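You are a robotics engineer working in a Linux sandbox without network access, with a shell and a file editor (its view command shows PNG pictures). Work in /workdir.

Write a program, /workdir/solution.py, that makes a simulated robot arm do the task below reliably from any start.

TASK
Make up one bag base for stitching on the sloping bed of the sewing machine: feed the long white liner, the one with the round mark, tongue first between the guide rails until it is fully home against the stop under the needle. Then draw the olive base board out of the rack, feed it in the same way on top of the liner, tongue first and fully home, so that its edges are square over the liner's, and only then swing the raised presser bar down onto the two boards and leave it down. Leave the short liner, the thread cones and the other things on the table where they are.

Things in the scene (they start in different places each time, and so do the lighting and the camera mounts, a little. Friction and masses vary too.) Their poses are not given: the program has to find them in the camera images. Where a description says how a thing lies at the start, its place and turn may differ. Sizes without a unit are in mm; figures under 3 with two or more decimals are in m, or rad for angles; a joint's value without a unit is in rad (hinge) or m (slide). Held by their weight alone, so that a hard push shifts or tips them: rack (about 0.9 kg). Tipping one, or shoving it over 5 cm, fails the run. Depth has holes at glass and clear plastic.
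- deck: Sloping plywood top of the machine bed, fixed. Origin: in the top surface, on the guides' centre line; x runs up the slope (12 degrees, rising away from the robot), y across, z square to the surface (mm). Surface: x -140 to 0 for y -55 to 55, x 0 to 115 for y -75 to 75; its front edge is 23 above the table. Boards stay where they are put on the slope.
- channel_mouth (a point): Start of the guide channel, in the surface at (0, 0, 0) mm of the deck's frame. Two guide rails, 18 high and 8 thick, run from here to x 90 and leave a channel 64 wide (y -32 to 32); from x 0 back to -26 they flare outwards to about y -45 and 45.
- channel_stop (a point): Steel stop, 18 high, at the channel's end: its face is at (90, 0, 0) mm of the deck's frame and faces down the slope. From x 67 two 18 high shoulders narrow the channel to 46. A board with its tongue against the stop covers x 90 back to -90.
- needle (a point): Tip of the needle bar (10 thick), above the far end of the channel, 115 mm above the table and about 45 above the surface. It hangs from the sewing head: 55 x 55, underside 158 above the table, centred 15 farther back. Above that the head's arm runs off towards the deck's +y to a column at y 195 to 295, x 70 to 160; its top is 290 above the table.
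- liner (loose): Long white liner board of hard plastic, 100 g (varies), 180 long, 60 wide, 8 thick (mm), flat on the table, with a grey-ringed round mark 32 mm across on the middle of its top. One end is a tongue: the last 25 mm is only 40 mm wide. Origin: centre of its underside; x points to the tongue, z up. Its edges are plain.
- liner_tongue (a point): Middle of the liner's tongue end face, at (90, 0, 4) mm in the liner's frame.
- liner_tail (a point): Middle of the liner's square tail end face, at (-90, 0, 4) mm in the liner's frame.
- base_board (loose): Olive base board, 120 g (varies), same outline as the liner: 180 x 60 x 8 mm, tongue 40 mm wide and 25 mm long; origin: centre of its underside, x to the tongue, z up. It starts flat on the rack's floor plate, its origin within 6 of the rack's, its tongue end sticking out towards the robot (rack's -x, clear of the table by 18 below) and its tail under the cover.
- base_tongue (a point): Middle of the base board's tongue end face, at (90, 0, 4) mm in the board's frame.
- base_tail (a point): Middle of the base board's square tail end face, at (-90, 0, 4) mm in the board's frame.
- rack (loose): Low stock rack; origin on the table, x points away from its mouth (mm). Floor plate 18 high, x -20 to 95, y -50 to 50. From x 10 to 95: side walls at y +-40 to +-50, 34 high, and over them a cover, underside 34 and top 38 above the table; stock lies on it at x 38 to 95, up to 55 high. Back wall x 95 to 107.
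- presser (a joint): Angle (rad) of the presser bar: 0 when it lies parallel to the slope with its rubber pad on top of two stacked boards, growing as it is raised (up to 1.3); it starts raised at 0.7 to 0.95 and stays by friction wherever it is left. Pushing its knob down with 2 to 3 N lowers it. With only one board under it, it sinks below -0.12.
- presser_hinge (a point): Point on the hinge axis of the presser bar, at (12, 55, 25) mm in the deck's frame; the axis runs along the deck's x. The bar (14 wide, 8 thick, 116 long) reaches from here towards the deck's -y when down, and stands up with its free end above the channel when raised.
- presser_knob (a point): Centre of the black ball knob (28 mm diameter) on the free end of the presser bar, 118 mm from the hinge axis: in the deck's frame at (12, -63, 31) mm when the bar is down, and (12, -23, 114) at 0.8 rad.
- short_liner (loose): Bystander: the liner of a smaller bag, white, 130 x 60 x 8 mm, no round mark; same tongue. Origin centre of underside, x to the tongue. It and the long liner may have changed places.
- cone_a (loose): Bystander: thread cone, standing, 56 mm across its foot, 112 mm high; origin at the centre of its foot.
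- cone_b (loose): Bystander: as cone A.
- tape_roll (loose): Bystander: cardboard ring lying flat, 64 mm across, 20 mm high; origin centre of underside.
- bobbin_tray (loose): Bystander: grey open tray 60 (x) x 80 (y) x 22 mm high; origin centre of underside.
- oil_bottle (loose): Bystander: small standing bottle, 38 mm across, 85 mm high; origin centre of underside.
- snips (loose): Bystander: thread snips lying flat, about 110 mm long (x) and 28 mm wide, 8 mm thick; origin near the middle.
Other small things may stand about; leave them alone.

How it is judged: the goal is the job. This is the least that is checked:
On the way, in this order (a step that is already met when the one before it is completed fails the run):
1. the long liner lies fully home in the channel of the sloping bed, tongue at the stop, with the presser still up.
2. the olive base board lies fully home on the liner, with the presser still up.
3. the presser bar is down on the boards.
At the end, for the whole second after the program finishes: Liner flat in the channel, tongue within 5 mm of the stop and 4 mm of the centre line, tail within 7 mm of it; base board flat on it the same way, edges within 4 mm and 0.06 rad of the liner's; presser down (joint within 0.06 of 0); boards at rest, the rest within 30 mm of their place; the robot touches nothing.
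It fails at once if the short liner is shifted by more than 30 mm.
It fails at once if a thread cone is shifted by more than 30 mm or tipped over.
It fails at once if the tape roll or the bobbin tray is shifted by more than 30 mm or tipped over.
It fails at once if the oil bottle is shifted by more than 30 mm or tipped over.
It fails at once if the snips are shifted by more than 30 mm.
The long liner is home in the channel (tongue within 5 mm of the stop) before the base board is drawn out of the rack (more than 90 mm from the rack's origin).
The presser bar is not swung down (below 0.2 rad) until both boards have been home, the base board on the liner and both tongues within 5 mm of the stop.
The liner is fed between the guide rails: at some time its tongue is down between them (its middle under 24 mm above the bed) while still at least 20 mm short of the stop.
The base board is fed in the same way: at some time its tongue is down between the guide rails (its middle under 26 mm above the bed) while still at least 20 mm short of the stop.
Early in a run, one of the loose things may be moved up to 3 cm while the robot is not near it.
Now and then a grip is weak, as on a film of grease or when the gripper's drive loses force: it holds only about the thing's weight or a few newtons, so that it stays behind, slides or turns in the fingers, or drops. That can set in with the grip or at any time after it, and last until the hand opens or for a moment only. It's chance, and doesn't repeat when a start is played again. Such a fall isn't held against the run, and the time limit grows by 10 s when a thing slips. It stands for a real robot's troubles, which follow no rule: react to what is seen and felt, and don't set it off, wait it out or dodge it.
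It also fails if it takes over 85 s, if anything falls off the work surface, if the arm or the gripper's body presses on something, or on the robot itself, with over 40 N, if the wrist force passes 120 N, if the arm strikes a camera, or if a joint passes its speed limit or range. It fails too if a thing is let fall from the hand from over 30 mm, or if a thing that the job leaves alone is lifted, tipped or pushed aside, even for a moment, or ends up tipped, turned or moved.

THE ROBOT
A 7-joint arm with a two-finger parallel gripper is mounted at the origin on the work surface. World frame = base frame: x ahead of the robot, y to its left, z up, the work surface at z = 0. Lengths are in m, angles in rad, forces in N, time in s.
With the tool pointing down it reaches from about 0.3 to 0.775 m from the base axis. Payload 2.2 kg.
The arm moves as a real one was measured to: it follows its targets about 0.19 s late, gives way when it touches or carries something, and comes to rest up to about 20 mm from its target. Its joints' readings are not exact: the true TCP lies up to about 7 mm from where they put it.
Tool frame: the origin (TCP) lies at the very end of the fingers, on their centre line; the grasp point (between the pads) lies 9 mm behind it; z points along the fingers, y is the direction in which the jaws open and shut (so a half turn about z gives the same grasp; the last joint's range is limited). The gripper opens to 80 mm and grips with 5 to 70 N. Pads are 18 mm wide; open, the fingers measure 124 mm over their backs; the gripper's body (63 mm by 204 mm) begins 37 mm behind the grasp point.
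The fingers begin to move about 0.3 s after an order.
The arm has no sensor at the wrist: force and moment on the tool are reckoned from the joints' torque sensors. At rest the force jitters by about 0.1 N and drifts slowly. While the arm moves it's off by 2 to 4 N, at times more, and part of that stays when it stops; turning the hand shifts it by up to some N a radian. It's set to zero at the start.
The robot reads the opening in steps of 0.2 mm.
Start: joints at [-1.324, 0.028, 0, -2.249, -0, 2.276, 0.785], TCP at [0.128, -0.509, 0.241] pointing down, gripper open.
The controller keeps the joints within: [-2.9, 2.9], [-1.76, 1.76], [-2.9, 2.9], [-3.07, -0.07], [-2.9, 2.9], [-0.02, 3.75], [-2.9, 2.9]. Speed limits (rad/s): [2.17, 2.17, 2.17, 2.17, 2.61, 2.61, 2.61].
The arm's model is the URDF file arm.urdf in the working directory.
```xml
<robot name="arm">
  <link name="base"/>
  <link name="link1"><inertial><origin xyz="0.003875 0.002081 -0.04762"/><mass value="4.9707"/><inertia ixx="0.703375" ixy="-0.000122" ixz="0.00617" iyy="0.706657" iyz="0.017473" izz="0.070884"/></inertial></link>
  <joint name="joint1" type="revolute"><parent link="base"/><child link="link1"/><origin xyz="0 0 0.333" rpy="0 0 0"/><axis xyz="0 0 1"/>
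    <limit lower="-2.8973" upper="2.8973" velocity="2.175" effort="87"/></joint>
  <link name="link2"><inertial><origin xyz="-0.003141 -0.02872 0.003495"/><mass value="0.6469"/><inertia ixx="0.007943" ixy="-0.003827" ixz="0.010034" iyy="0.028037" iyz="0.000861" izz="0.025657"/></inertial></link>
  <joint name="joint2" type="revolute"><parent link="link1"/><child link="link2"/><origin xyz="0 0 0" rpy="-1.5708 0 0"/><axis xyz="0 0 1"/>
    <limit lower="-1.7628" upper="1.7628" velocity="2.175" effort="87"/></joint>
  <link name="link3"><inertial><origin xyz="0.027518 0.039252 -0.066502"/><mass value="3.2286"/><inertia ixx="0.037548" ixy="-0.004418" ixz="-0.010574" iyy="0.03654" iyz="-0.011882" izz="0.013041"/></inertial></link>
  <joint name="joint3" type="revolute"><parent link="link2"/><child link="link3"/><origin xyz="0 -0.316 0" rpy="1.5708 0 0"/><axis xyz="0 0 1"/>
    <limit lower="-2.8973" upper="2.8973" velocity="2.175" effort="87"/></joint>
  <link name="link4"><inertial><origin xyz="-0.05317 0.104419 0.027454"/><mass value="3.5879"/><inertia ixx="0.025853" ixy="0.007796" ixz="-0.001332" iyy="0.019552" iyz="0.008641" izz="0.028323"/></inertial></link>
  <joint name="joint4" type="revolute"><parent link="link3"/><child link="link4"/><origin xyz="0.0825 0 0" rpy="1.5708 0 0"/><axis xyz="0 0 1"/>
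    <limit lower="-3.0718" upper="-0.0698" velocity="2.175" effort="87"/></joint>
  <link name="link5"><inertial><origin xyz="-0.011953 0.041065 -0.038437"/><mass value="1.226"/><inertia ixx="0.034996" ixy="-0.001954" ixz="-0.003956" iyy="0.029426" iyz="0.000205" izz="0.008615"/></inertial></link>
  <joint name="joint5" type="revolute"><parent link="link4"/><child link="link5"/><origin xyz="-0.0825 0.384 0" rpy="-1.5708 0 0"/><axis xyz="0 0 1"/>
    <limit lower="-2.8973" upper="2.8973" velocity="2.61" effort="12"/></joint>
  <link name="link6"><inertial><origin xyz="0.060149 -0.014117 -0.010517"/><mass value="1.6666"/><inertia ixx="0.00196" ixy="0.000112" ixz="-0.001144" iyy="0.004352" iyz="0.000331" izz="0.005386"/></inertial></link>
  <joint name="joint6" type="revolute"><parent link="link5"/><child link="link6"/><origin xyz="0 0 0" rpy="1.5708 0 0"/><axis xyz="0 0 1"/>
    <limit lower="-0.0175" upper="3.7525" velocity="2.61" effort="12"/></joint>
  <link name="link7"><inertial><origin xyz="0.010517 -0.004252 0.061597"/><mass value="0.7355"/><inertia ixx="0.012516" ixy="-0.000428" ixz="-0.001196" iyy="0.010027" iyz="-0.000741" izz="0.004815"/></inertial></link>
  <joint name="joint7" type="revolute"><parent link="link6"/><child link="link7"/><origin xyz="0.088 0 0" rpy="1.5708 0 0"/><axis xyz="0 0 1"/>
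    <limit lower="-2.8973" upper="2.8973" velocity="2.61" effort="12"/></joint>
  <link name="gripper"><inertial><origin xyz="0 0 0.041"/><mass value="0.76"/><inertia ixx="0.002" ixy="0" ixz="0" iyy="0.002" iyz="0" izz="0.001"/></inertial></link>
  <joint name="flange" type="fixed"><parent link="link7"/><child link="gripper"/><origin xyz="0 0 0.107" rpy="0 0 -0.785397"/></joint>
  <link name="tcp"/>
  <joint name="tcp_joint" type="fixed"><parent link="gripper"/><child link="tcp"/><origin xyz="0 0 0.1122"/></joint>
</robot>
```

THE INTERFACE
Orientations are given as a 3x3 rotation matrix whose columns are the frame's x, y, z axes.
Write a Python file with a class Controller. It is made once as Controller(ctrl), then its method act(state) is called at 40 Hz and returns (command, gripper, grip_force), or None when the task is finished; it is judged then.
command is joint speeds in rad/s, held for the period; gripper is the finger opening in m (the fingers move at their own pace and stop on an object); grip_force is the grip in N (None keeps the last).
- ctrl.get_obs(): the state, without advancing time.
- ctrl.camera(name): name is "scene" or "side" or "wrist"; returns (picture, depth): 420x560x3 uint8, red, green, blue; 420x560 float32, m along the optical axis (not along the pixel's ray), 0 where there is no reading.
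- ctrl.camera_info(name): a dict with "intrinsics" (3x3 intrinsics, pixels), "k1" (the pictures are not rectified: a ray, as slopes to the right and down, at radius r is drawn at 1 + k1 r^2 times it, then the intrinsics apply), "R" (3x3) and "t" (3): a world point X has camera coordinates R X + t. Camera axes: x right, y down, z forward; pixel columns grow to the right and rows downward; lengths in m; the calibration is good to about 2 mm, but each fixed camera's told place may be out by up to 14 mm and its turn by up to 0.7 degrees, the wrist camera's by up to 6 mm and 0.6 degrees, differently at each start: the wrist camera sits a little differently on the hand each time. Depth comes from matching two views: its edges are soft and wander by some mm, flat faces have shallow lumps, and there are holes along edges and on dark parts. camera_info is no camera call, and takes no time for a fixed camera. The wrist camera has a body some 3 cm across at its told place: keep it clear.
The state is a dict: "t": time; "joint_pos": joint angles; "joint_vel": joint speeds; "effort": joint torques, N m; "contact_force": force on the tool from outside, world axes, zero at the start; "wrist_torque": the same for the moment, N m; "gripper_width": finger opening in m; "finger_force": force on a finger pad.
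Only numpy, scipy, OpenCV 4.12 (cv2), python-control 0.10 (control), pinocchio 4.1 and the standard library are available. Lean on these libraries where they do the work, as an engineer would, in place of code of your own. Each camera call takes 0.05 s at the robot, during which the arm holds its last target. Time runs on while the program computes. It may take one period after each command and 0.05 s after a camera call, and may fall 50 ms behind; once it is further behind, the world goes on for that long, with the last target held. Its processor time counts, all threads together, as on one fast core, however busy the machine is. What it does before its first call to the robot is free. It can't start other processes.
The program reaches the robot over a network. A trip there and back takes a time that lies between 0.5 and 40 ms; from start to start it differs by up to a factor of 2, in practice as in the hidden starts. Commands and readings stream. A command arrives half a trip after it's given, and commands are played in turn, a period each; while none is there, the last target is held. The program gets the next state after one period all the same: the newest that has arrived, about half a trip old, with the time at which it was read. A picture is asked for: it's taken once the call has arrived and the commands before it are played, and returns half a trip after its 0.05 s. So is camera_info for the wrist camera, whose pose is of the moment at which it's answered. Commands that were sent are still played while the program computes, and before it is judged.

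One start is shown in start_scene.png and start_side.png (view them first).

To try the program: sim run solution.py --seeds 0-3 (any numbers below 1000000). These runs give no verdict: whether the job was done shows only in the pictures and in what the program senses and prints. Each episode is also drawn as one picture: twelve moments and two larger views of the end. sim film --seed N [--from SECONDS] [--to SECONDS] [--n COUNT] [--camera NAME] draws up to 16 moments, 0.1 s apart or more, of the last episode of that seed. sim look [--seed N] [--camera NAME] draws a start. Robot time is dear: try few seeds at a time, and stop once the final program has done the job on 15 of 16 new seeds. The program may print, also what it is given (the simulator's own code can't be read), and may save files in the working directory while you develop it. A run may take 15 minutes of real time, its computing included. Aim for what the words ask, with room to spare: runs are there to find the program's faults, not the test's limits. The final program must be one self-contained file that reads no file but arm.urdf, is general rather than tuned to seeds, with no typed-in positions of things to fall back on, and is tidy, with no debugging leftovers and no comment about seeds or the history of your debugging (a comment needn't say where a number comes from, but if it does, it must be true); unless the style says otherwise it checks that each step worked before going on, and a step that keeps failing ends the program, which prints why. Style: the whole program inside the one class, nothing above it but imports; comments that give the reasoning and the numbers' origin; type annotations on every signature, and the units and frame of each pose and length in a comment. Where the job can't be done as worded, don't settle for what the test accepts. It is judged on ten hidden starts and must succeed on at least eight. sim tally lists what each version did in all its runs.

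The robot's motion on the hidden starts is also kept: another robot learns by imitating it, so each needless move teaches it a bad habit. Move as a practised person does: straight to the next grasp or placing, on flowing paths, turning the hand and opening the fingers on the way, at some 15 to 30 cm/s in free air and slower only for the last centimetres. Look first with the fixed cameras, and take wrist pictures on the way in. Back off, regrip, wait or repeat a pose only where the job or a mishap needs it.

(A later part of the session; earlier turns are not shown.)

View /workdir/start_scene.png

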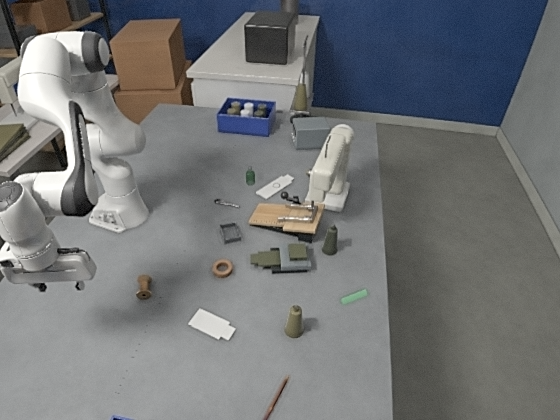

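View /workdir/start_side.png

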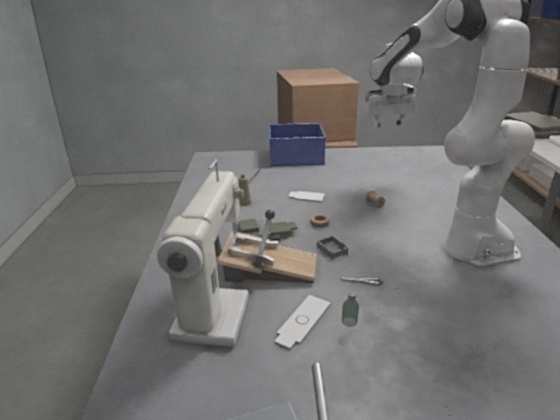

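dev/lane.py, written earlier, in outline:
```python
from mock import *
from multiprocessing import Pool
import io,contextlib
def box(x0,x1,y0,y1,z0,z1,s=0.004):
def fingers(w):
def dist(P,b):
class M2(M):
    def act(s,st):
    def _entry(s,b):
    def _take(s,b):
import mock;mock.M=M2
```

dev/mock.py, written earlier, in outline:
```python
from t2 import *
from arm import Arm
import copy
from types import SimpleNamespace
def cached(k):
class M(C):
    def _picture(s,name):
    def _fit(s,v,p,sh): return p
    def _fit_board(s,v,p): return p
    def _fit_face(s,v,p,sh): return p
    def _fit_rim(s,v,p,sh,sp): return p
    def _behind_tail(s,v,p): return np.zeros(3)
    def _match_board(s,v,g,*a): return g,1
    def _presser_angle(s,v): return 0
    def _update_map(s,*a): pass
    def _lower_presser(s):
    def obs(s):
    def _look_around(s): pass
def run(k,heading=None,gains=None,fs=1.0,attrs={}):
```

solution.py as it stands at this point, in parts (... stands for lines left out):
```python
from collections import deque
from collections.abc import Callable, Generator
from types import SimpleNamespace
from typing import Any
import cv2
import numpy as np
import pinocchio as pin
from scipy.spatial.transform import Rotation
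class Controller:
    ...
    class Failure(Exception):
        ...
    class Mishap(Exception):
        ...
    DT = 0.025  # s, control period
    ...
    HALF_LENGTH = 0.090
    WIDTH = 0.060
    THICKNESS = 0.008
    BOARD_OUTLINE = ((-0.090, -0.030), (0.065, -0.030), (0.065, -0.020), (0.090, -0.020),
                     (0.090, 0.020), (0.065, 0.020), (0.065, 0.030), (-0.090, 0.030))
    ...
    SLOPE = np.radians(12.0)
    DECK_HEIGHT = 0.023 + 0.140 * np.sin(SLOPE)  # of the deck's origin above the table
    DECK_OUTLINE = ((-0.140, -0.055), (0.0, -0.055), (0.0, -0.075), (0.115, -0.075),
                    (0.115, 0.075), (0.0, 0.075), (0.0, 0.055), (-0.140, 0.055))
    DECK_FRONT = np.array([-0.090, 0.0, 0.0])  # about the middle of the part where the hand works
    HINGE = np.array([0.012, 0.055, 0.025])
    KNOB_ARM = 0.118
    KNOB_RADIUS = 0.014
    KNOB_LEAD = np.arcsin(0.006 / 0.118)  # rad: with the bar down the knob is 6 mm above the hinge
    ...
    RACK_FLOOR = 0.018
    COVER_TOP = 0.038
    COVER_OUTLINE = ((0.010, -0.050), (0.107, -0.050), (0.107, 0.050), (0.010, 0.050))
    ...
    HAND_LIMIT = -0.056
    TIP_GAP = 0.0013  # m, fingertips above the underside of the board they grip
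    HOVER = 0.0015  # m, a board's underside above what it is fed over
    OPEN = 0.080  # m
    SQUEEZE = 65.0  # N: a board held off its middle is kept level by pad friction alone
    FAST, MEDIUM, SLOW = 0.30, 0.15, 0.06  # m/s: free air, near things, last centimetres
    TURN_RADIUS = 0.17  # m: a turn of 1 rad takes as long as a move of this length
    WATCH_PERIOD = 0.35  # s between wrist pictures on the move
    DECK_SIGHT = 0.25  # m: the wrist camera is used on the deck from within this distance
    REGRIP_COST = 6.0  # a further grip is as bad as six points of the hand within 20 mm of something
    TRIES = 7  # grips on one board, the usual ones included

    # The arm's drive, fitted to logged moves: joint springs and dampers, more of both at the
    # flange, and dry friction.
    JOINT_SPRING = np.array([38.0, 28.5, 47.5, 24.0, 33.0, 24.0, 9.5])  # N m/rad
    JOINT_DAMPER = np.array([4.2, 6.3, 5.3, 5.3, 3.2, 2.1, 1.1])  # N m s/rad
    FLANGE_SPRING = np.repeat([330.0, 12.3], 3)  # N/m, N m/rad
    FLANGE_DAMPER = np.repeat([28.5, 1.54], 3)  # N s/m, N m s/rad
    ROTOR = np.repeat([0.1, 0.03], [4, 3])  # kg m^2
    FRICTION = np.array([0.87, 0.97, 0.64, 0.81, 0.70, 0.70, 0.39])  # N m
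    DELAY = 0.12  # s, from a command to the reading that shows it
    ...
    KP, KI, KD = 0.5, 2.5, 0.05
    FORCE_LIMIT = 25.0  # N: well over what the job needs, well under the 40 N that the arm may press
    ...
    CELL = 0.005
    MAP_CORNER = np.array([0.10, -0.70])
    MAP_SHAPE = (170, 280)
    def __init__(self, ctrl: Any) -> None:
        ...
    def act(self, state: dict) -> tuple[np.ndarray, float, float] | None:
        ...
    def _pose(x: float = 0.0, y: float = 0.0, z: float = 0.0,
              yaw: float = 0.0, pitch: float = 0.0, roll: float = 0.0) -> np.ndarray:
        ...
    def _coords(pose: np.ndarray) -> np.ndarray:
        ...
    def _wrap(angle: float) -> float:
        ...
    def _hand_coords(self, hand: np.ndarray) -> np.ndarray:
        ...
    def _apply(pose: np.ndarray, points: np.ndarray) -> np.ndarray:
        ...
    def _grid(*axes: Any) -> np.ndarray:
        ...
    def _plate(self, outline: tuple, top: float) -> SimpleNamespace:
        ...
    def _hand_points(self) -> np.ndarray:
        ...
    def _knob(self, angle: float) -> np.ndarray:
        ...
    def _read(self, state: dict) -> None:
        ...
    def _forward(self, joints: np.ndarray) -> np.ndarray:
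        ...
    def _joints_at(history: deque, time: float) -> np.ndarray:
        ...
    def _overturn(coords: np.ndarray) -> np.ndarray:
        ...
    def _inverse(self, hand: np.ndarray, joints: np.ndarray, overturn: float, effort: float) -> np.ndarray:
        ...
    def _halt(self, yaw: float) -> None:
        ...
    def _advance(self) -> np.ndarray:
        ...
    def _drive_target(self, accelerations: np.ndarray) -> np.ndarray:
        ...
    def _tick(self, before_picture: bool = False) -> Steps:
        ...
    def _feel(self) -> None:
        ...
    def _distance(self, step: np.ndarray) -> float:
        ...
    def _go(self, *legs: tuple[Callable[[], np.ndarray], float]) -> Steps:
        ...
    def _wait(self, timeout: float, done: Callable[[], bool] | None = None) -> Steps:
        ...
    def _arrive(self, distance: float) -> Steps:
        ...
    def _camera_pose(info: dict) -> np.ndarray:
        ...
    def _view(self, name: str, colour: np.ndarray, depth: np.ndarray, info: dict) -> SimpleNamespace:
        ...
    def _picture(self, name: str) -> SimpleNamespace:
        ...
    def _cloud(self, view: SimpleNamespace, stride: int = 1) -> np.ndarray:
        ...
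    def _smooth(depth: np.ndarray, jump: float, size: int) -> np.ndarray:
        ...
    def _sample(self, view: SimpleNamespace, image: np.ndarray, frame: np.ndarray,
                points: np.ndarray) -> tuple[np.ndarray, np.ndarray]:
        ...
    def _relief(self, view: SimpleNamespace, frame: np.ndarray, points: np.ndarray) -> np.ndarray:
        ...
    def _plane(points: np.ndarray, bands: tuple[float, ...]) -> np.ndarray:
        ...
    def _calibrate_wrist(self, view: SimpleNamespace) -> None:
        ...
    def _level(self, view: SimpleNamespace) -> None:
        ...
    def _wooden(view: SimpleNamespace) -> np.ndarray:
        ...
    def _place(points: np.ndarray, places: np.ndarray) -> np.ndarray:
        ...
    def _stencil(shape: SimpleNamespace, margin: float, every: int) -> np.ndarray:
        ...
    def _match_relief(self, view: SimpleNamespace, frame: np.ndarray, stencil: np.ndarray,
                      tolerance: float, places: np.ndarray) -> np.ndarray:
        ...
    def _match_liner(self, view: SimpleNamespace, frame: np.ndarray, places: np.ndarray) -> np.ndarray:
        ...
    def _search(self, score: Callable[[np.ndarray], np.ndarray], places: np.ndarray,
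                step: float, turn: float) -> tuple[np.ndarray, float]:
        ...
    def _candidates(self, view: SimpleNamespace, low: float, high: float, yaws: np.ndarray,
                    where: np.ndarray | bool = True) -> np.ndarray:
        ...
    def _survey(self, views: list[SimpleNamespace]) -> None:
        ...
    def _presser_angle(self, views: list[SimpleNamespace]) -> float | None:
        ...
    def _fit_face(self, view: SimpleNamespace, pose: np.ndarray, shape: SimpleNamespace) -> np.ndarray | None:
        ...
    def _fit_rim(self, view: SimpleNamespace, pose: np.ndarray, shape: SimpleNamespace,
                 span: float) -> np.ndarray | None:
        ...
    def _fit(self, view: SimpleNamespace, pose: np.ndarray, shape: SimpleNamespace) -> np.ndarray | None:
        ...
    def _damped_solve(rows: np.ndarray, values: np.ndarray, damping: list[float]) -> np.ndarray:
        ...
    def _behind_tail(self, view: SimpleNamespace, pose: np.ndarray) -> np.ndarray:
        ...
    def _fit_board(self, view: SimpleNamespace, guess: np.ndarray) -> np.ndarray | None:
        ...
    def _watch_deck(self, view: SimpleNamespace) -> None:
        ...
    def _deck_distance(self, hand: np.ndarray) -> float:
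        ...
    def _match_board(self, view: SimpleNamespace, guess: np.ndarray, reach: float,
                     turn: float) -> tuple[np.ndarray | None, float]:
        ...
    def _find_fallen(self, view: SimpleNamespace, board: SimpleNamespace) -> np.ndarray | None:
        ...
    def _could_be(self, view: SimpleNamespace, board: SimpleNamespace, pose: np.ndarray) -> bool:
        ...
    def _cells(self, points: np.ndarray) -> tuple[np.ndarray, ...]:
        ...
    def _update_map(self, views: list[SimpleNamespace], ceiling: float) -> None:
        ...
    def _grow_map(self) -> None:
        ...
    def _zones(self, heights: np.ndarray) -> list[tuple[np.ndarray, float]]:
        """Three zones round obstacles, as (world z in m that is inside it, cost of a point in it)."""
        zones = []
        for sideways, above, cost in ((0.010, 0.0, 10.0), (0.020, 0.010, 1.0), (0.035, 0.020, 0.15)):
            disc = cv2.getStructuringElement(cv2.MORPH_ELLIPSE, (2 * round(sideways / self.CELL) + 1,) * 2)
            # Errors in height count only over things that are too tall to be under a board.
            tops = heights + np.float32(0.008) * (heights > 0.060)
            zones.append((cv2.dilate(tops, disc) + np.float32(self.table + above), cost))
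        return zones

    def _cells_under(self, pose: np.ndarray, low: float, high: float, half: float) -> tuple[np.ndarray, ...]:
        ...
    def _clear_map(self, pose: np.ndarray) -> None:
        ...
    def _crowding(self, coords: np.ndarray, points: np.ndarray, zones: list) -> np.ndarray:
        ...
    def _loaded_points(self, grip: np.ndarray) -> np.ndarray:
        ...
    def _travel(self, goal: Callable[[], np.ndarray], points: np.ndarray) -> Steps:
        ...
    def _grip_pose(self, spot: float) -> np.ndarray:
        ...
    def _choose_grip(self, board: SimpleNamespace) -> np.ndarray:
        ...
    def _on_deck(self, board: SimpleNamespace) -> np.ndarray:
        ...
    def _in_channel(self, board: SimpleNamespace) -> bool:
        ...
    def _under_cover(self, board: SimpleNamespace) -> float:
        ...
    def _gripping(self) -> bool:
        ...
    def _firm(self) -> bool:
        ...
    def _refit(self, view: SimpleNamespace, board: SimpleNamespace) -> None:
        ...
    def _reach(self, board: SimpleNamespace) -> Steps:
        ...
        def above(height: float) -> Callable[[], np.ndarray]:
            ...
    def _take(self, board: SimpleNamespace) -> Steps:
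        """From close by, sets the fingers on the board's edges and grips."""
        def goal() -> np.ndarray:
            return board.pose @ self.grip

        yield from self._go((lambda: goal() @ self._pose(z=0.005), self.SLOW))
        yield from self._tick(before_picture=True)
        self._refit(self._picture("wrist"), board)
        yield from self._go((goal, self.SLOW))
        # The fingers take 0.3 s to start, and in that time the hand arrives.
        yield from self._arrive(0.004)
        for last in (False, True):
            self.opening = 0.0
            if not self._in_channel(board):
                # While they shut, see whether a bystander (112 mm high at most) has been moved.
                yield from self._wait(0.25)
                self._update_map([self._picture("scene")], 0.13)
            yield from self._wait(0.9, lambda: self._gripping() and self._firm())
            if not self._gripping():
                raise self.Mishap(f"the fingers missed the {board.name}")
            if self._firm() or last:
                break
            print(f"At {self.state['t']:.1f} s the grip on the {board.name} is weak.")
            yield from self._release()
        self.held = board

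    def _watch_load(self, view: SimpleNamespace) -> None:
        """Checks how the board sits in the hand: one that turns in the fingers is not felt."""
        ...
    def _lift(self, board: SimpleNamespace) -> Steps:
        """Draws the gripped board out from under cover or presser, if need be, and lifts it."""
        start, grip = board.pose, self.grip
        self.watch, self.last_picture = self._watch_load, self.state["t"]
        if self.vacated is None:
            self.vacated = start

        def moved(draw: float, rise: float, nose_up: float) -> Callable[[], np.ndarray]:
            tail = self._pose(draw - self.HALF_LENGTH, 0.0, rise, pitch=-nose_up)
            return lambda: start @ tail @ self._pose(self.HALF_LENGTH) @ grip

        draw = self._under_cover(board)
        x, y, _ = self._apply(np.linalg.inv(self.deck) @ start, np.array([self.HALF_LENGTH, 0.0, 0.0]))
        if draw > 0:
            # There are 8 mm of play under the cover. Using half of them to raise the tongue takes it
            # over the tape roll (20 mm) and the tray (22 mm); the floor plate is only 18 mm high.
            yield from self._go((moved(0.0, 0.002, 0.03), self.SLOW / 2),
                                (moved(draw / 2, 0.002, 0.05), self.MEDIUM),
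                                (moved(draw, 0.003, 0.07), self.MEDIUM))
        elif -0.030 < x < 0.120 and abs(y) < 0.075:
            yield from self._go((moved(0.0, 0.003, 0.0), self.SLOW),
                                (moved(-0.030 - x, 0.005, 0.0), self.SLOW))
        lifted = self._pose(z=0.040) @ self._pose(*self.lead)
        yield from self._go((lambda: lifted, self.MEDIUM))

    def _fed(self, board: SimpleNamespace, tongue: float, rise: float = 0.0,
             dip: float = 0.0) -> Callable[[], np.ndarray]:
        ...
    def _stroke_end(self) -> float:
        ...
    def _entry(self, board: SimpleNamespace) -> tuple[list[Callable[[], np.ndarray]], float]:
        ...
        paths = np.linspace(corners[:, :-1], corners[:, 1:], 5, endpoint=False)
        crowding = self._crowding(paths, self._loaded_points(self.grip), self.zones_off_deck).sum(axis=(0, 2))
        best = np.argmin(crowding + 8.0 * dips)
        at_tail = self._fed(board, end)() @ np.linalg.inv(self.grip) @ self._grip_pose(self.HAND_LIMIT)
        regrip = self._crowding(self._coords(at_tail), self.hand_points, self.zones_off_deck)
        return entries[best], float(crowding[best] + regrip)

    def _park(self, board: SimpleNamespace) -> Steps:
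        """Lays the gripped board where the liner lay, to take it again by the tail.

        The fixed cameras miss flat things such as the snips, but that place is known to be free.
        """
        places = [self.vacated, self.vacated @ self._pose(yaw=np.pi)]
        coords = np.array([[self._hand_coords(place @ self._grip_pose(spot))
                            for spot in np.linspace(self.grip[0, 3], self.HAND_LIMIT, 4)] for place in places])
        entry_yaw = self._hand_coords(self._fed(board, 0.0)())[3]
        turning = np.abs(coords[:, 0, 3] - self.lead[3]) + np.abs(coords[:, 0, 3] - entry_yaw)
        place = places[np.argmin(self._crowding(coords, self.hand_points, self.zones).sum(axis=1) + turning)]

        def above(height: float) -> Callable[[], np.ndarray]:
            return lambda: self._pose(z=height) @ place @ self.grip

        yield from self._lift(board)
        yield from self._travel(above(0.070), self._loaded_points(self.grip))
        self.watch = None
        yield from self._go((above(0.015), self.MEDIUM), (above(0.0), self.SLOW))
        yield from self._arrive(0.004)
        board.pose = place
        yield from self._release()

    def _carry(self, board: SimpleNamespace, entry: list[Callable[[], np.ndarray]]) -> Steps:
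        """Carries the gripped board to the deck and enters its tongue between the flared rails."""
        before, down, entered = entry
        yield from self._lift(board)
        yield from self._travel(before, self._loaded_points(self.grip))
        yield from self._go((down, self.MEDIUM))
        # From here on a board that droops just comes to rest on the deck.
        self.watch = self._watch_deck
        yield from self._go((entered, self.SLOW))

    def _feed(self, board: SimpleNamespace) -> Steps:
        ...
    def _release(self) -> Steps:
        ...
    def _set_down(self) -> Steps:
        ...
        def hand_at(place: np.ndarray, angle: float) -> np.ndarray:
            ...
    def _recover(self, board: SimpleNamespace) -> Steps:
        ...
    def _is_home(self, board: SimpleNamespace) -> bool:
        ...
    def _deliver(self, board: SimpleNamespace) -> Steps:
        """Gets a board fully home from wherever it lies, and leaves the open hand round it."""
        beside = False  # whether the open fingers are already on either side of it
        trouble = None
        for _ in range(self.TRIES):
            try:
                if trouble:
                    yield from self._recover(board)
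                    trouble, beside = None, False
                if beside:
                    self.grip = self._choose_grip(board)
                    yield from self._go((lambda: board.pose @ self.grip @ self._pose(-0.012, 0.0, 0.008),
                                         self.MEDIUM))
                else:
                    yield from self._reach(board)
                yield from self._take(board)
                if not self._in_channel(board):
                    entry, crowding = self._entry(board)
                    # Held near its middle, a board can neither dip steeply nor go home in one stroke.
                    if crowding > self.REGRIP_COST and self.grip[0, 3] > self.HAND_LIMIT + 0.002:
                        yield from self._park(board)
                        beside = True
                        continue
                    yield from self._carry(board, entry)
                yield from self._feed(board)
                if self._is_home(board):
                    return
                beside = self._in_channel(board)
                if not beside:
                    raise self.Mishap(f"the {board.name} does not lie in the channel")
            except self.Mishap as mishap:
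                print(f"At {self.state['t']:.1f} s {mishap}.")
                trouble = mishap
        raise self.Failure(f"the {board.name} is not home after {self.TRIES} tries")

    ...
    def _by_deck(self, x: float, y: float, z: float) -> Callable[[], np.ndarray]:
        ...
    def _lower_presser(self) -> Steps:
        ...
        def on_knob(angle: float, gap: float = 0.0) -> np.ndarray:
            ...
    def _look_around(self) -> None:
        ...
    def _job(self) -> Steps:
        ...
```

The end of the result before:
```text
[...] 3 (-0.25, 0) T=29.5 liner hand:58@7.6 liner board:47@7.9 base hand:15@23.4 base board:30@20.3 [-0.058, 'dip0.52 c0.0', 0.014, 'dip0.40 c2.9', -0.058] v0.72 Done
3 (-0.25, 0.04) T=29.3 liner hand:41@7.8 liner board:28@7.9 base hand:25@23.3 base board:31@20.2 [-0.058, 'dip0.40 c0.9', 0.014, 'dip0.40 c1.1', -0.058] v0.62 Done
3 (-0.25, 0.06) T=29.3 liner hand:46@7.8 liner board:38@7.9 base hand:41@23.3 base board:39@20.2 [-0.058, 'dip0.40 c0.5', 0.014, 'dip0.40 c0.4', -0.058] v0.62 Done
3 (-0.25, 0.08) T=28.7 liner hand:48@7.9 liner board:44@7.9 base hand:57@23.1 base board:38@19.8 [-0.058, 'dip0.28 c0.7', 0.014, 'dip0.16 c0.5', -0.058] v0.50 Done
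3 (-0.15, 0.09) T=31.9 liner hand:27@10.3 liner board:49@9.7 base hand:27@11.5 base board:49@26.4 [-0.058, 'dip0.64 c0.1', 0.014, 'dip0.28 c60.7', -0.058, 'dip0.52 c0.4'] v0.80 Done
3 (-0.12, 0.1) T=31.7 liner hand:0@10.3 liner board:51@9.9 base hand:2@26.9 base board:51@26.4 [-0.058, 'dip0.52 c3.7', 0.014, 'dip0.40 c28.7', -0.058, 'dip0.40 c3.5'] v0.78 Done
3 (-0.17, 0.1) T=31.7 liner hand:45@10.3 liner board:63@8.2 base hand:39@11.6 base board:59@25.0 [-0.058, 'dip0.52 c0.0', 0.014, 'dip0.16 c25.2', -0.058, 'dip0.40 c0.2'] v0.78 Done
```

```bash
cd /workdir && python3 - <<'E'
s=open('solution.py').read()
def rep(a,b):
    global s
    assert s.count(a)==1,(s.count(a),a)
    s=s.replace(a,b)
rep('''                    # Held near its middle, a board can neither dip steeply nor go home in one stroke.
                    if crowding > self.REGRIP_COST and self.grip[0, 3] > self.HAND_LIMIT + 0.002:
''','''                    # The rack leaves only a grip near the middle, too far forward for a steep dip.
                    if board is self.base and self.grip[0, 3] > -0.030 and crowding > self.REGRIP_COST:
''')
open('solution.py','w').write(s)
E
cd dev; cat > clear.py <<'E'
from lane import *
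from scipy.spatial import cKDTree
class M3(M):
    def act(s,st):
        r=super().act(st);s.n=getattr(s,'n',0)+1
        if s.hand[2,3]<0.3 and s.n%2:
            parts={'body':s._apply(s.hand,np.vstack([BODY[::2],WR])),'fing':s._apply(s.hand,fingers(st['gripper_width'])[::2])}
            if s.held and s.hand[2,3]>s.table+0.006: parts['board']=s._apply(s.hand@np.linalg.inv(s.grip),BOARD[::2])
            for k,P in parts.items():
                d,i=s.tree.query(P,distance_upper_bound=0.03);j=d.argmin()
                if d[j]<0.03: s.cl.append((d[j],k,round(s.t,1),s.tree.data[i[j]]))
        return r
a_=np.linspace(0,6.28,40);WR=np.vstack([np.c_[.044*np.cos(a_),.044*np.sin(a_),0*a_+z] for z in(.112,.14,.17,.2)]+[box(-.0315,.0315,-.102,.102,.06,.11,0.01)])
mock.M=M3
def ev(k):
    A=cached(k)[0];c=C(None);c.__dict__.update(A);h=c.heights.copy()
    h[c._cells_under(c.deck,-0.152,0.06,0.09)]=0;h[c._cells_under(c.deck,0,0.13,0.09)]*=h[c._cells_under(c.deck,0,0.13,0.09)]>0.15
    h[c._cells_under(c.rack,-0.11,0.0,0.045)]=0;h[c._cells_under(c.rack,-0.03,0.12,0.062)]=0;h[c._cells_under(c.liner.pose,-0.1,0.1,0.042)]=0
    P=[]
    for i,j in zip(*np.nonzero(h>0.007)):
        z=np.arange(h[i,j],0.15 if h[i,j]>0.2 else (h[i,j]-0.03),-0.005);P.append(np.c_[np.tile(c.MAP_CORNER+(np.array([i,j])+.5)*c.CELL,(len(z),1)),z+c.table])
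    cl=[]
    with contextlib.redirect_stdout(io.StringIO()) as o: c,L=run(k,attrs=dict(tree=cKDTree(np.vstack(P)),cl=cl))
    res={}
    for d,key,t,p in cl:
        key=(key,int(t//5))
        if d<res.get(key,(9,))[0]:res[key]=(d,t,p)
    return f"{k} T={L[-1,0]:.1f}\n"+'\n'.join(f'   {a[0]}:{v[0]*1e3:.0f}@{v[1]} {v[2].round(3)}' for a,v in res.items() if v[0]<0.02)
if __name__=='__main__':
  with Pool(4) as P:
    for r in P.map(ev,range(12)): print(r)
E
OMP_NUM_THREADS=1 python3 clear.py
```

```text
0 T=27.7
   body:17@5.9 [0.658 0.278 0.034]
   board:17@15.4 [ 0.522 -0.217  0.014]
   fing:14@16.1 [ 0.522 -0.217  0.014]
1 T=29.7
   body:18@21.8 [0.383 0.302 0.074]
2 T=29.2
   fing:9@17.4 [ 0.462 -0.207  0.024]
   board:6@17.0 [ 0.462 -0.207  0.024]
3 T=31.9
   fing:9@16.9 [ 0.478 -0.212  0.021]
   board:14@16.1 [ 0.478 -0.212  0.021]
4 T=28.3
   fing:18@16.0 [ 0.498 -0.147  0.018]
5 T=28.7
   board:16@5.9 [0.532 0.368 0.011]
   board:9@16.7 [ 0.422 -0.167  0.025]
   fing:9@17.1 [ 0.422 -0.167  0.025]
6 T=27.8
   body:19@5.9 [0.672 0.298 0.034]
   board:8@15.9 [ 0.518 -0.222  0.022]
   fing:13@16.4 [ 0.522 -0.232  0.021]
7 T=27.9
   fing:9@3.6 [ 0.513 -0.362  0.007]
   board:15@4.4 [ 0.478 -0.367  0.015]
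   board:8@15.9 [ 0.473 -0.147  0.025]
   fing:16@16.3 [ 0.483 -0.137  0.025]
8 T=33.9
   board:18@4.0 [ 0.528 -0.402  0.01 ]
   fing:16@16.0 [ 0.612 -0.157  0.012]
   board:18@17.6 [ 0.432 -0.162  0.025]
   board:16@22.7 [ 0.528 -0.402  0.01 ]
9 T=29.3
   body:15@4.9 [0.628 0.253 0.036]
   body:15@5.2 [0.628 0.253 0.036]
   fing:17@17.2 [ 0.508 -0.217  0.012]
   board:19@16.6 [ 0.508 -0.217  0.012]
10 T=27.1
   board:18@14.7 [ 0.538 -0.162  0.013]
   board:8@15.6 [ 0.438 -0.242  0.027]
   fing:16@15.4 [ 0.538 -0.162  0.013]
11 T=33.2
   body:6@4.7 [ 0.702 -0.377  0.068]
   body:12@5.0 [ 0.708 -0.372  0.089]
   board:12@16.3 [ 0.513 -0.097  0.019]
   fing:14@16.7 [ 0.513 -0.102  0.02 ]
   body:8@19.5 [ 0.692 -0.397  0.052]
   body:8@20.0 [ 0.692 -0.397  0.052]
```

```bash
cd /workdir && python3 - <<'E'
s=open('solution.py').read()
def rep(a,b):
    global s
    assert s.count(a)==1,(s.count(a),a)
    s=s.replace(a,b)
rep('''        """Three zones round obstacles, as (world z in m that is inside it, cost of a point in it)."""
        zones = []
        for sideways, above, cost in ((0.010, 0.0, 10.0), (0.020, 0.010, 1.0), (0.035, 0.020, 0.15)):
            disc = cv2.getStructuringElement(cv2.MORPH_ELLIPSE, (2 * round(sideways / self.CELL) + 1,) * 2)
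            # Errors in height count only over things that are too tall to be under a board.
            tops = heights + np.float32(0.008) * (heights > 0.060)
''','''        """Nested zones round obstacles, as (world z in m that is inside it, cost of a point in it)."""
        tops = heights + np.float32(0.008) * (heights > 0.060)  # tall things tip, so give them more room
        zones = []
        for sideways, above, cost in ((0.005, 0.0, 10.0), (0.015, 0.0, 4.0),
                                      (0.025, 0.010, 0.6), (0.035, 0.020, 0.15)):
            disc = cv2.getStructuringElement(cv2.MORPH_ELLIPSE, (2 * round(sideways / self.CELL) + 1,) * 2)
''')
rep("# a further grip is as bad as six points of the hand within 20 mm of something","# a further grip is about as bad as a corner of the hand within 15 mm of a thing")
open('solution.py','w').write(s)
E
cd dev; rm ../data/surv*; sed -i 's/^  jobs=\(.*\)+\[(3,(x,y)).*/  jobs=\1/' lane.py; grep -n jobs= lane.py; OMP_NUM_THREADS=1 python3 lane.py;  OMP_NUM_THREADS=1 python3 clear.py | grep -v 'board:1\|fing:1'
```

```text
45:  jobs=[(k,None) for k in range(12)]
0 None T=27.7 liner hand:42@6.5 liner board:41@6.9 base hand:109@21.6 base board:169@19.1 [-0.058, 'dip0.16 c0.0', 0.014, 'dip0.16 c0.1', -0.058] v0.70 Done
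1 None T=31.7 liner hand:31@7.6 liner board:60@7.8 base hand:37@25.2 base board:60@25.4 [-0.068, 'dip0.28 c0.1', 0.014, 'dip0.16 c8.6', -0.058, 'dip0.28 c0.0'] v0.72 Done
2 None T=29.2 liner hand:43@8.7 liner board:28@6.5 base hand:55@23.6 base board:40@20.3 [-0.058, 'dip0.16 c0.0', 0.022, 'dip0.16 c0.2', -0.058] v0.82 Done
3 None T=31.9 liner hand:40@10.4 liner board:47@8.2 base hand:35@24.9 base board:36@25.0 [-0.058, 'dip0.64 c0.0', 0.014, 'dip0.52 c65.3', -0.058, 'dip0.52 c0.1'] v0.80 Done
4 None T=28.3 liner hand:42@7.0 liner board:31@7.1 base hand:33@22.2 base board:35@19.1 [-0.058, 'dip0.40 c0.3', 0.014, 'dip0.40 c0.4', -0.058] v0.73 Done
5 None T=28.5 liner hand:64@7.1 liner board:26@6.6 base hand:106@22.6 base board:96@19.1 [-0.058, 'dip0.16 c0.0', 0.014, 'dip0.16 c0.0', -0.058] v0.83 Done
6 None T=27.8 liner hand:48@6.7 liner board:77@7.0 [-0.058, 'dip0.16 c0.0', 0.014, 'dip0.16 c0.0', -0.058] v0.72 Done
7 None T=27.8 liner hand:52@7.2 liner board:60@7.3 base hand:29@22.0 base board:50@18.9 [-0.07, 'dip0.40 c0.1', 0.014, 'dip0.16 c0.3', -0.058] v0.62 Done
8 None T=33.9 liner hand:30@10.4 liner board:62@8.8 base hand:28@29.0 base board:60@27.7 [-0.058, 'dip0.40 c0.1', 0.014, 'dip0.28 c22.8', -0.058, 'dip0.28 c0.4'] v0.86 Done
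9 None T=29.4 liner hand:47@9.1 liner board:38@6.4 base hand:78@23.4 base board:102@20.5 [-0.06, 'dip0.16 c0.0', 0.014, 'dip0.16 c0.0', -0.058] v0.83 Done
10 None T=27.1 liner hand:37@7.5 liner board:71@7.4 base hand:36@21.1 base board:69@18.4 [-0.058, 'dip0.28 c0.0', 0.014, 'dip0.16 c0.0', -0.058] v0.61 Done
11 None T=37.0 liner hand:49@9.4 liner board:13@8.2 base hand:9@13.5 base board:35@30.2 [0.0, 'dip0.52 c54.9', -0.018, -0.058, 0.014, 'dip0.61 c148.5', -0.058, 'dip0.52 c0.0'] v0.86 Done
0 T=27.7
   body:17@5.9 [0.658 0.278 0.034]
1 T=31.7
   body:15@3.6 [ 0.628 -0.292  0.067]
   body:17@5.0 [ 0.632 -0.292  0.09 ]
   body:1@18.0 [ 0.622 -0.302  0.089]
   body:14@20.0 [ 0.622 -0.327  0.044]
2 T=29.2
   fing:9@17.4 [ 0.462 -0.207  0.024]
   board:6@17.0 [ 0.462 -0.207  0.024]
3 T=31.9
   fing:9@16.9 [ 0.478 -0.212  0.021]
4 T=28.3
5 T=28.5
   board:9@16.5 [ 0.422 -0.167  0.025]
   fing:9@16.9 [ 0.422 -0.167  0.025]
6 T=27.8
   body:19@5.9 [0.672 0.298 0.034]
   board:8@15.9 [ 0.518 -0.222  0.022]
7 T=27.8
   fing:5@3.6 [ 0.513 -0.362  0.007]
   board:8@15.8 [ 0.473 -0.147  0.025]
8 T=33.9
9 T=29.4
   body:15@4.9 [0.622 0.263 0.036]
   body:15@5.2 [0.622 0.263 0.036]
10 T=27.1
   board:8@15.6 [ 0.438 -0.242  0.027]
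11 T=37.0
   body:17@4.5 [ 0.692 -0.402  0.047]
   board:7@8.5 [0.388 0.213 0.073]
   body:5@13.5 [0.378 0.213 0.088]
   body:8@23.4 [ 0.692 -0.397  0.052]
```

```bash
cd /workdir/dev; cat > t6.py <<'E'
from mock import *
ims=[]
for k in (1,11,7,3):
    c=C(None);c.__dict__.update(cached(k)[0]);c._clear_map(c.liner.pose)
    sp=np.arange(-0.078,0.023,0.008)
    print(k,c._crowding(np.array([c._coords(c.liner.pose@c._grip_pose(x)) for x in sp]),c.hand_points,c.zones).round(1))
    g=c._grid(np.arange(-0.2,0.2,0.001),np.arange(-0.2,0.2,0.001),[0.0])
    h=c.heights[c._cells(c._apply(c.liner.pose,g))].reshape(400,400)
    im=(cm.turbo(np.clip(h/0.12,0,1))[...,:3]*255).astype(np.uint8).copy()
    cv2.rectangle(im,(170,110),(230,290),(255,255,255));cv2.rectangle(im,(98,142-32),(302,142+32),(255,0,0));ims.append(im)
cv2.imwrite('/workdir/m0.png',np.hstack(ims)[...,::-1])
E
OMP_NUM_THREADS=1 python3 t6.py
```

View /workdir/m0.png

```text
1 [ 3.4  3.7  8.3  8.5 19.3 19.2 24.  34.1 25.1 28.2 24.9 34.2 23.4]
11 [ 9.3 13.2 13.4 13.1 12.6  8.6  8.5  8.2  7.7  3.6  3.6  3.3  2.8]
7 [ 5.3  5.4 11.9  8.1 21.5 16.  23.1 23.8 16.6 13.4  5.9  2.8  2.8]
3 [2.7 2.7 2.7 2.7 2.7 2.7 2.7 2.7 2.7 2.7 2.7 2.7 2.7]
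```

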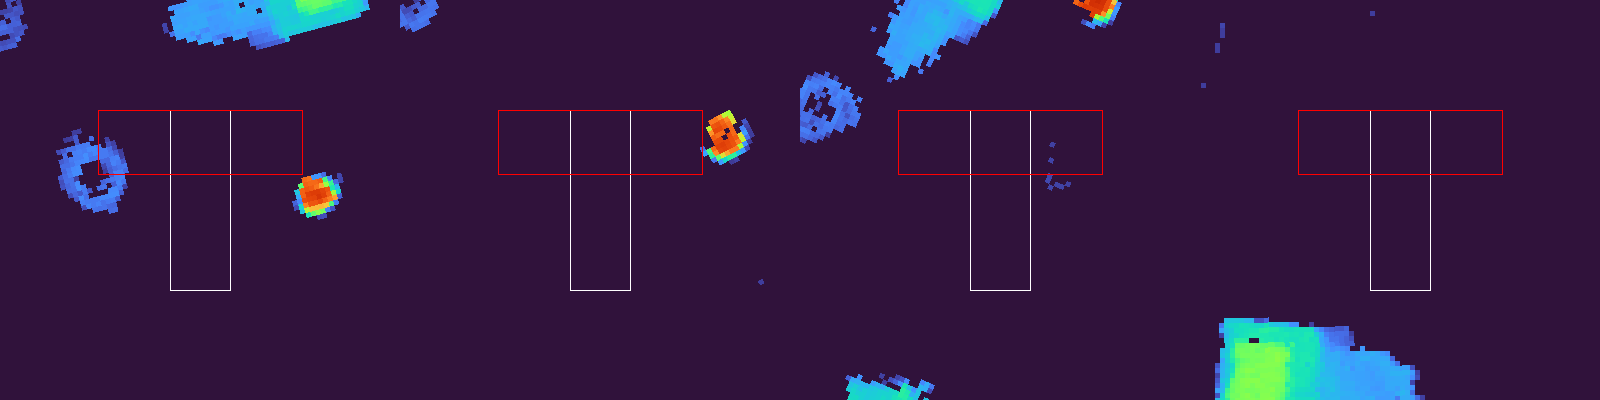

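```bash
cd /workdir && python3 - <<'E'
s=open('solution.py').read()
def rep(a,b):
    global s
    assert s.count(a)==1,(s.count(a),a)
    s=s.replace(a,b)
i=s.index('    def _park(self');j=s.index('    def _carry(self')
s=s[:i]+'''    def _parking(self, board: SimpleNamespace) -> tuple[np.ndarray, float]:
        """A pose (world) in which to lay the held board for a new grip at its tail, and its cost.

        The fixed cameras can miss flat things, so it keeps to where the liner lay, known to be free.
        """
        options = self._grid([-0.030, 0.0, 0.030], [-0.025, 0.0, 0.025], [0.0], [0.0, np.pi])
        places = np.array([self.vacated @ self._pose(*option) for option in options])
        spots = np.linspace(self.grip[0, 3], self.HAND_LIMIT, 3)
        coords = np.array([[self._hand_coords(place @ self._grip_pose(spot)) for spot in spots]
                           for place in places])
        points = self._loaded_points(self.grip)[len(self.hand_points):]
        under_board = self._crowding(coords[:, 0], points, self.zones)
        crowding = self._crowding(coords, self.hand_points, self.zones).max(axis=1)
        crowding += under_board - under_board.min()  # the table itself is no obstacle to the board
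        entry_yaw = self._hand_coords(self._fed(board, 0.0)())[3]
        turning = np.abs(coords[:, 0, 3] - self.lead[3]) + np.abs(coords[:, 0, 3] - entry_yaw)
        best = np.argmin(crowding + 0.3 * turning + 20 * np.linalg.norm(options[:, :2], axis=1))
        return places[best], float(crowding[best] + self.REGRIP_COST)

    def _park(self, board: SimpleNamespace, place: np.ndarray) -> Steps:
        """Lays the gripped board on the table at `place` (world)."""
        def above(height: float) -> Callable[[], np.ndarray]:
            return lambda: self._pose(z=height) @ place @ self.grip

        yield from self._lift(board)
        yield from self._travel(above(0.100), self._loaded_points(self.grip))
        self.watch = None
        yield from self._go((above(0.015), self.MEDIUM), (above(0.0), self.SLOW))
        yield from self._arrive(0.004)
        board.pose = place
        yield from self._release()

'''+s[j:]
rep('''        if self.vacated is None:
            self.vacated = start
''','')
rep('''                    entry, crowding = self._entry(board)
                    # The rack leaves only a grip near the middle, too far forward for a steep dip.
                    if board is self.base and self.grip[0, 3] > -0.030 and crowding > self.REGRIP_COST:
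                        yield from self._park(board)
                        beside = True
                        continue
''','''                    entry, crowding = self._entry(board)
                    # Held near its middle, a board cannot dip steeply over a tall thing before the deck.
                    if self.grip[0, 3] > self.HAND_LIMIT + 0.010 and not parked:
                        place, cost = self._parking(board)
                        if cost < crowding:
                            yield from self._park(board, place)
                            beside = parked = True
                            continue
''')
rep('''        trouble = None
''','''        parked, trouble = False, None
''')
rep('''        self.held = board
''','''        self.held = board
        if self.vacated is None:
            self.vacated = board.pose
''')
open('solution.py','w').write(s)
E
cd dev; sed -i 's/^  jobs=.*/  jobs=[(k,None) for k in (1,3,8,11)]+[(k,(-0.2,0.02)) for k in range(12)]/' lane.py; OMP_NUM_THREADS=1 python3 lane.py;  OMP_NUM_THREADS=1 python3 clear.py | grep -v 'board:1\|fing:1'
```

```text
1 None T=29.6 liner hand:31@7.6 liner board:60@7.8 base hand:28@21.7 base board:59@19.1 [-0.068, 'dip0.28 c0.1', 0.014, 'dip0.16 c8.6', -0.032, -0.058] v0.63 Done
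3 None T=32.1 liner hand:40@10.4 liner board:47@8.2 base hand:35@25.1 base board:36@25.2 [-0.058, 'dip0.64 c0.0', 0.014, 'dip0.52 c65.3', -0.058, 'dip0.52 c0.1'] v0.80 Done
8 None T=31.5 liner hand:30@10.4 liner board:62@8.8 base hand:28@26.5 base board:60@25.3 [-0.058, 'dip0.40 c0.1', 0.014, 'dip0.28 c22.8', -0.058, 'dip0.28 c0.4'] v0.86 Done
11 None T=35.3 liner hand:38@13.6 liner board:30@11.5 base hand:38@27.9 base board:35@28.5 [0.0, 'dip0.52 c54.9', -0.058, 'dip0.52 c0.6', 0.014, 'dip0.61 c148.5', -0.058, 'dip0.52 c0.0'] v0.64 Done
0 (-0.2, 0.02) T=32.0 liner hand:29@10.6 liner board:44@8.3 base hand:32@27.4 base board:31@25.2 [-0.058, 'dip0.64 c0.0', 0.014, 'dip0.52 c186.1', -0.058, 'dip0.52 c0.2'] v0.73 Done
1 (-0.2, 0.02) T=33.0 liner hand:19@10.0 liner board:45@7.6 base hand:30@10.6 base board:32@26.1 [-0.068, 'dip0.64 c0.0', 0.014, 'dip0.52 c161.6', -0.058, 'dip0.52 c0.2'] v0.89 Done
2 (-0.2, 0.02) T=33.3 liner hand:29@11.1 liner board:24@6.8 base hand:32@26.3 base board:29@26.3 [-0.058, 'dip0.64 c0.0', 0.022, 'dip0.54 c310.5', -0.058, 'dip0.52 c0.1'] v0.88 Done
3 (-0.2, 0.02) T=32.1 liner hand:27@10.4 liner board:44@8.2 base hand:33@27.3 base board:33@25.2 [-0.058, 'dip0.64 c0.0', 0.014, 'dip0.52 c173.1', -0.058, 'dip0.52 c0.1'] v0.80 Done
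4 (-0.2, 0.02) T=31.2 liner hand:29@9.8 liner board:44@7.7 base hand:32@26.4 base board:32@24.2 [-0.058, 'dip0.64 c0.0', 0.014, 'dip0.52 c188.7', -0.058, 'dip0.52 c0.1'] v0.64 Done
5 (-0.2, 0.02) T=33.0 liner hand:29@11.2 liner board:44@9.2 base hand:31@28.2 base board:31@25.9 [-0.058, 'dip0.64 c0.0', 0.014, 'dip0.61 c195.4', -0.058, 'dip0.52 c0.1'] v0.88 Done
6 (-0.2, 0.02) T=31.9 liner hand:28@8.2 liner board:25@8.3 base hand:32@27.1 base board:31@24.9 [-0.058, 'dip0.52 c0.9', 0.014, 'dip0.52 c187.2', -0.058, 'dip0.52 c0.1'] v0.77 Done
7 (-0.2, 0.02) T=30.9 liner hand:18@9.8 liner board:45@7.3 base hand:28@10.5 base board:32@24.0 [-0.07, 'dip0.64 c0.0', 0.014, 'dip0.61 c163.1', -0.058, 'dip0.52 c0.2'] v0.67 Done
8 (-0.2, 0.02) T=32.3 liner hand:29@10.8 liner board:43@8.7 base hand:31@27.5 base board:33@25.3 [-0.058, 'dip0.64 c0.0', 0.014, 'dip0.52 c177.5', -0.058, 'dip0.52 c0.1'] v0.88 Done
9 (-0.2, 0.02) T=33.3 liner hand:27@11.4 liner board:41@7.0 base hand:31@28.5 base board:31@26.3 [-0.06, 'dip0.64 c0.0', 0.014, 'dip0.52 c177.7', -0.058, 'dip0.52 c0.1'] v0.88 Done
10 (-0.2, 0.02) T=30.6 liner hand:28@9.7 liner board:44@7.6 base hand:33@25.9 base board:33@23.7 [-0.058, 'dip0.64 c0.0', 0.014, 'dip0.52 c172.6', -0.058, 'dip0.52 c0.1'] v0.83 Done
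11 (-0.2, 0.02) T=35.3 liner hand:29@13.6 liner board:45@11.6 base hand:32@30.7 base board:32@28.6 [0.0, 'dip0.52 c63.2', -0.058, 'dip0.64 c0.0', 0.014, 'dip0.61 c166.7', -0.058, 'dip0.52 c0.2'] v0.64 Done
0 T=27.7
   body:17@5.9 [0.658 0.278 0.034]
1 T=29.6
   body:15@3.6 [ 0.628 -0.292  0.067]
   body:17@5.0 [ 0.632 -0.292  0.09 ]
2 T=29.2
   fing:9@17.4 [ 0.462 -0.207  0.024]
   board:6@17.0 [ 0.462 -0.207  0.024]
3 T=32.1
   fing:9@16.9 [ 0.478 -0.212  0.021]
4 T=28.3
5 T=28.5
   board:9@16.5 [ 0.422 -0.167  0.025]
   fing:9@16.9 [ 0.422 -0.167  0.025]
6 T=27.8
   body:19@5.9 [0.672 0.298 0.034]
   board:8@15.9 [ 0.518 -0.222  0.022]
7 T=27.8
   fing:5@3.6 [ 0.513 -0.362  0.007]
   board:8@15.8 [ 0.473 -0.147  0.025]
8 T=31.5
9 T=29.4
   body:15@4.9 [0.622 0.263 0.036]
   body:15@5.2 [0.622 0.263 0.036]
10 T=27.1
   board:8@15.6 [ 0.438 -0.242  0.027]
11 T=35.3
   body:17@4.5 [ 0.692 -0.402  0.047]
```

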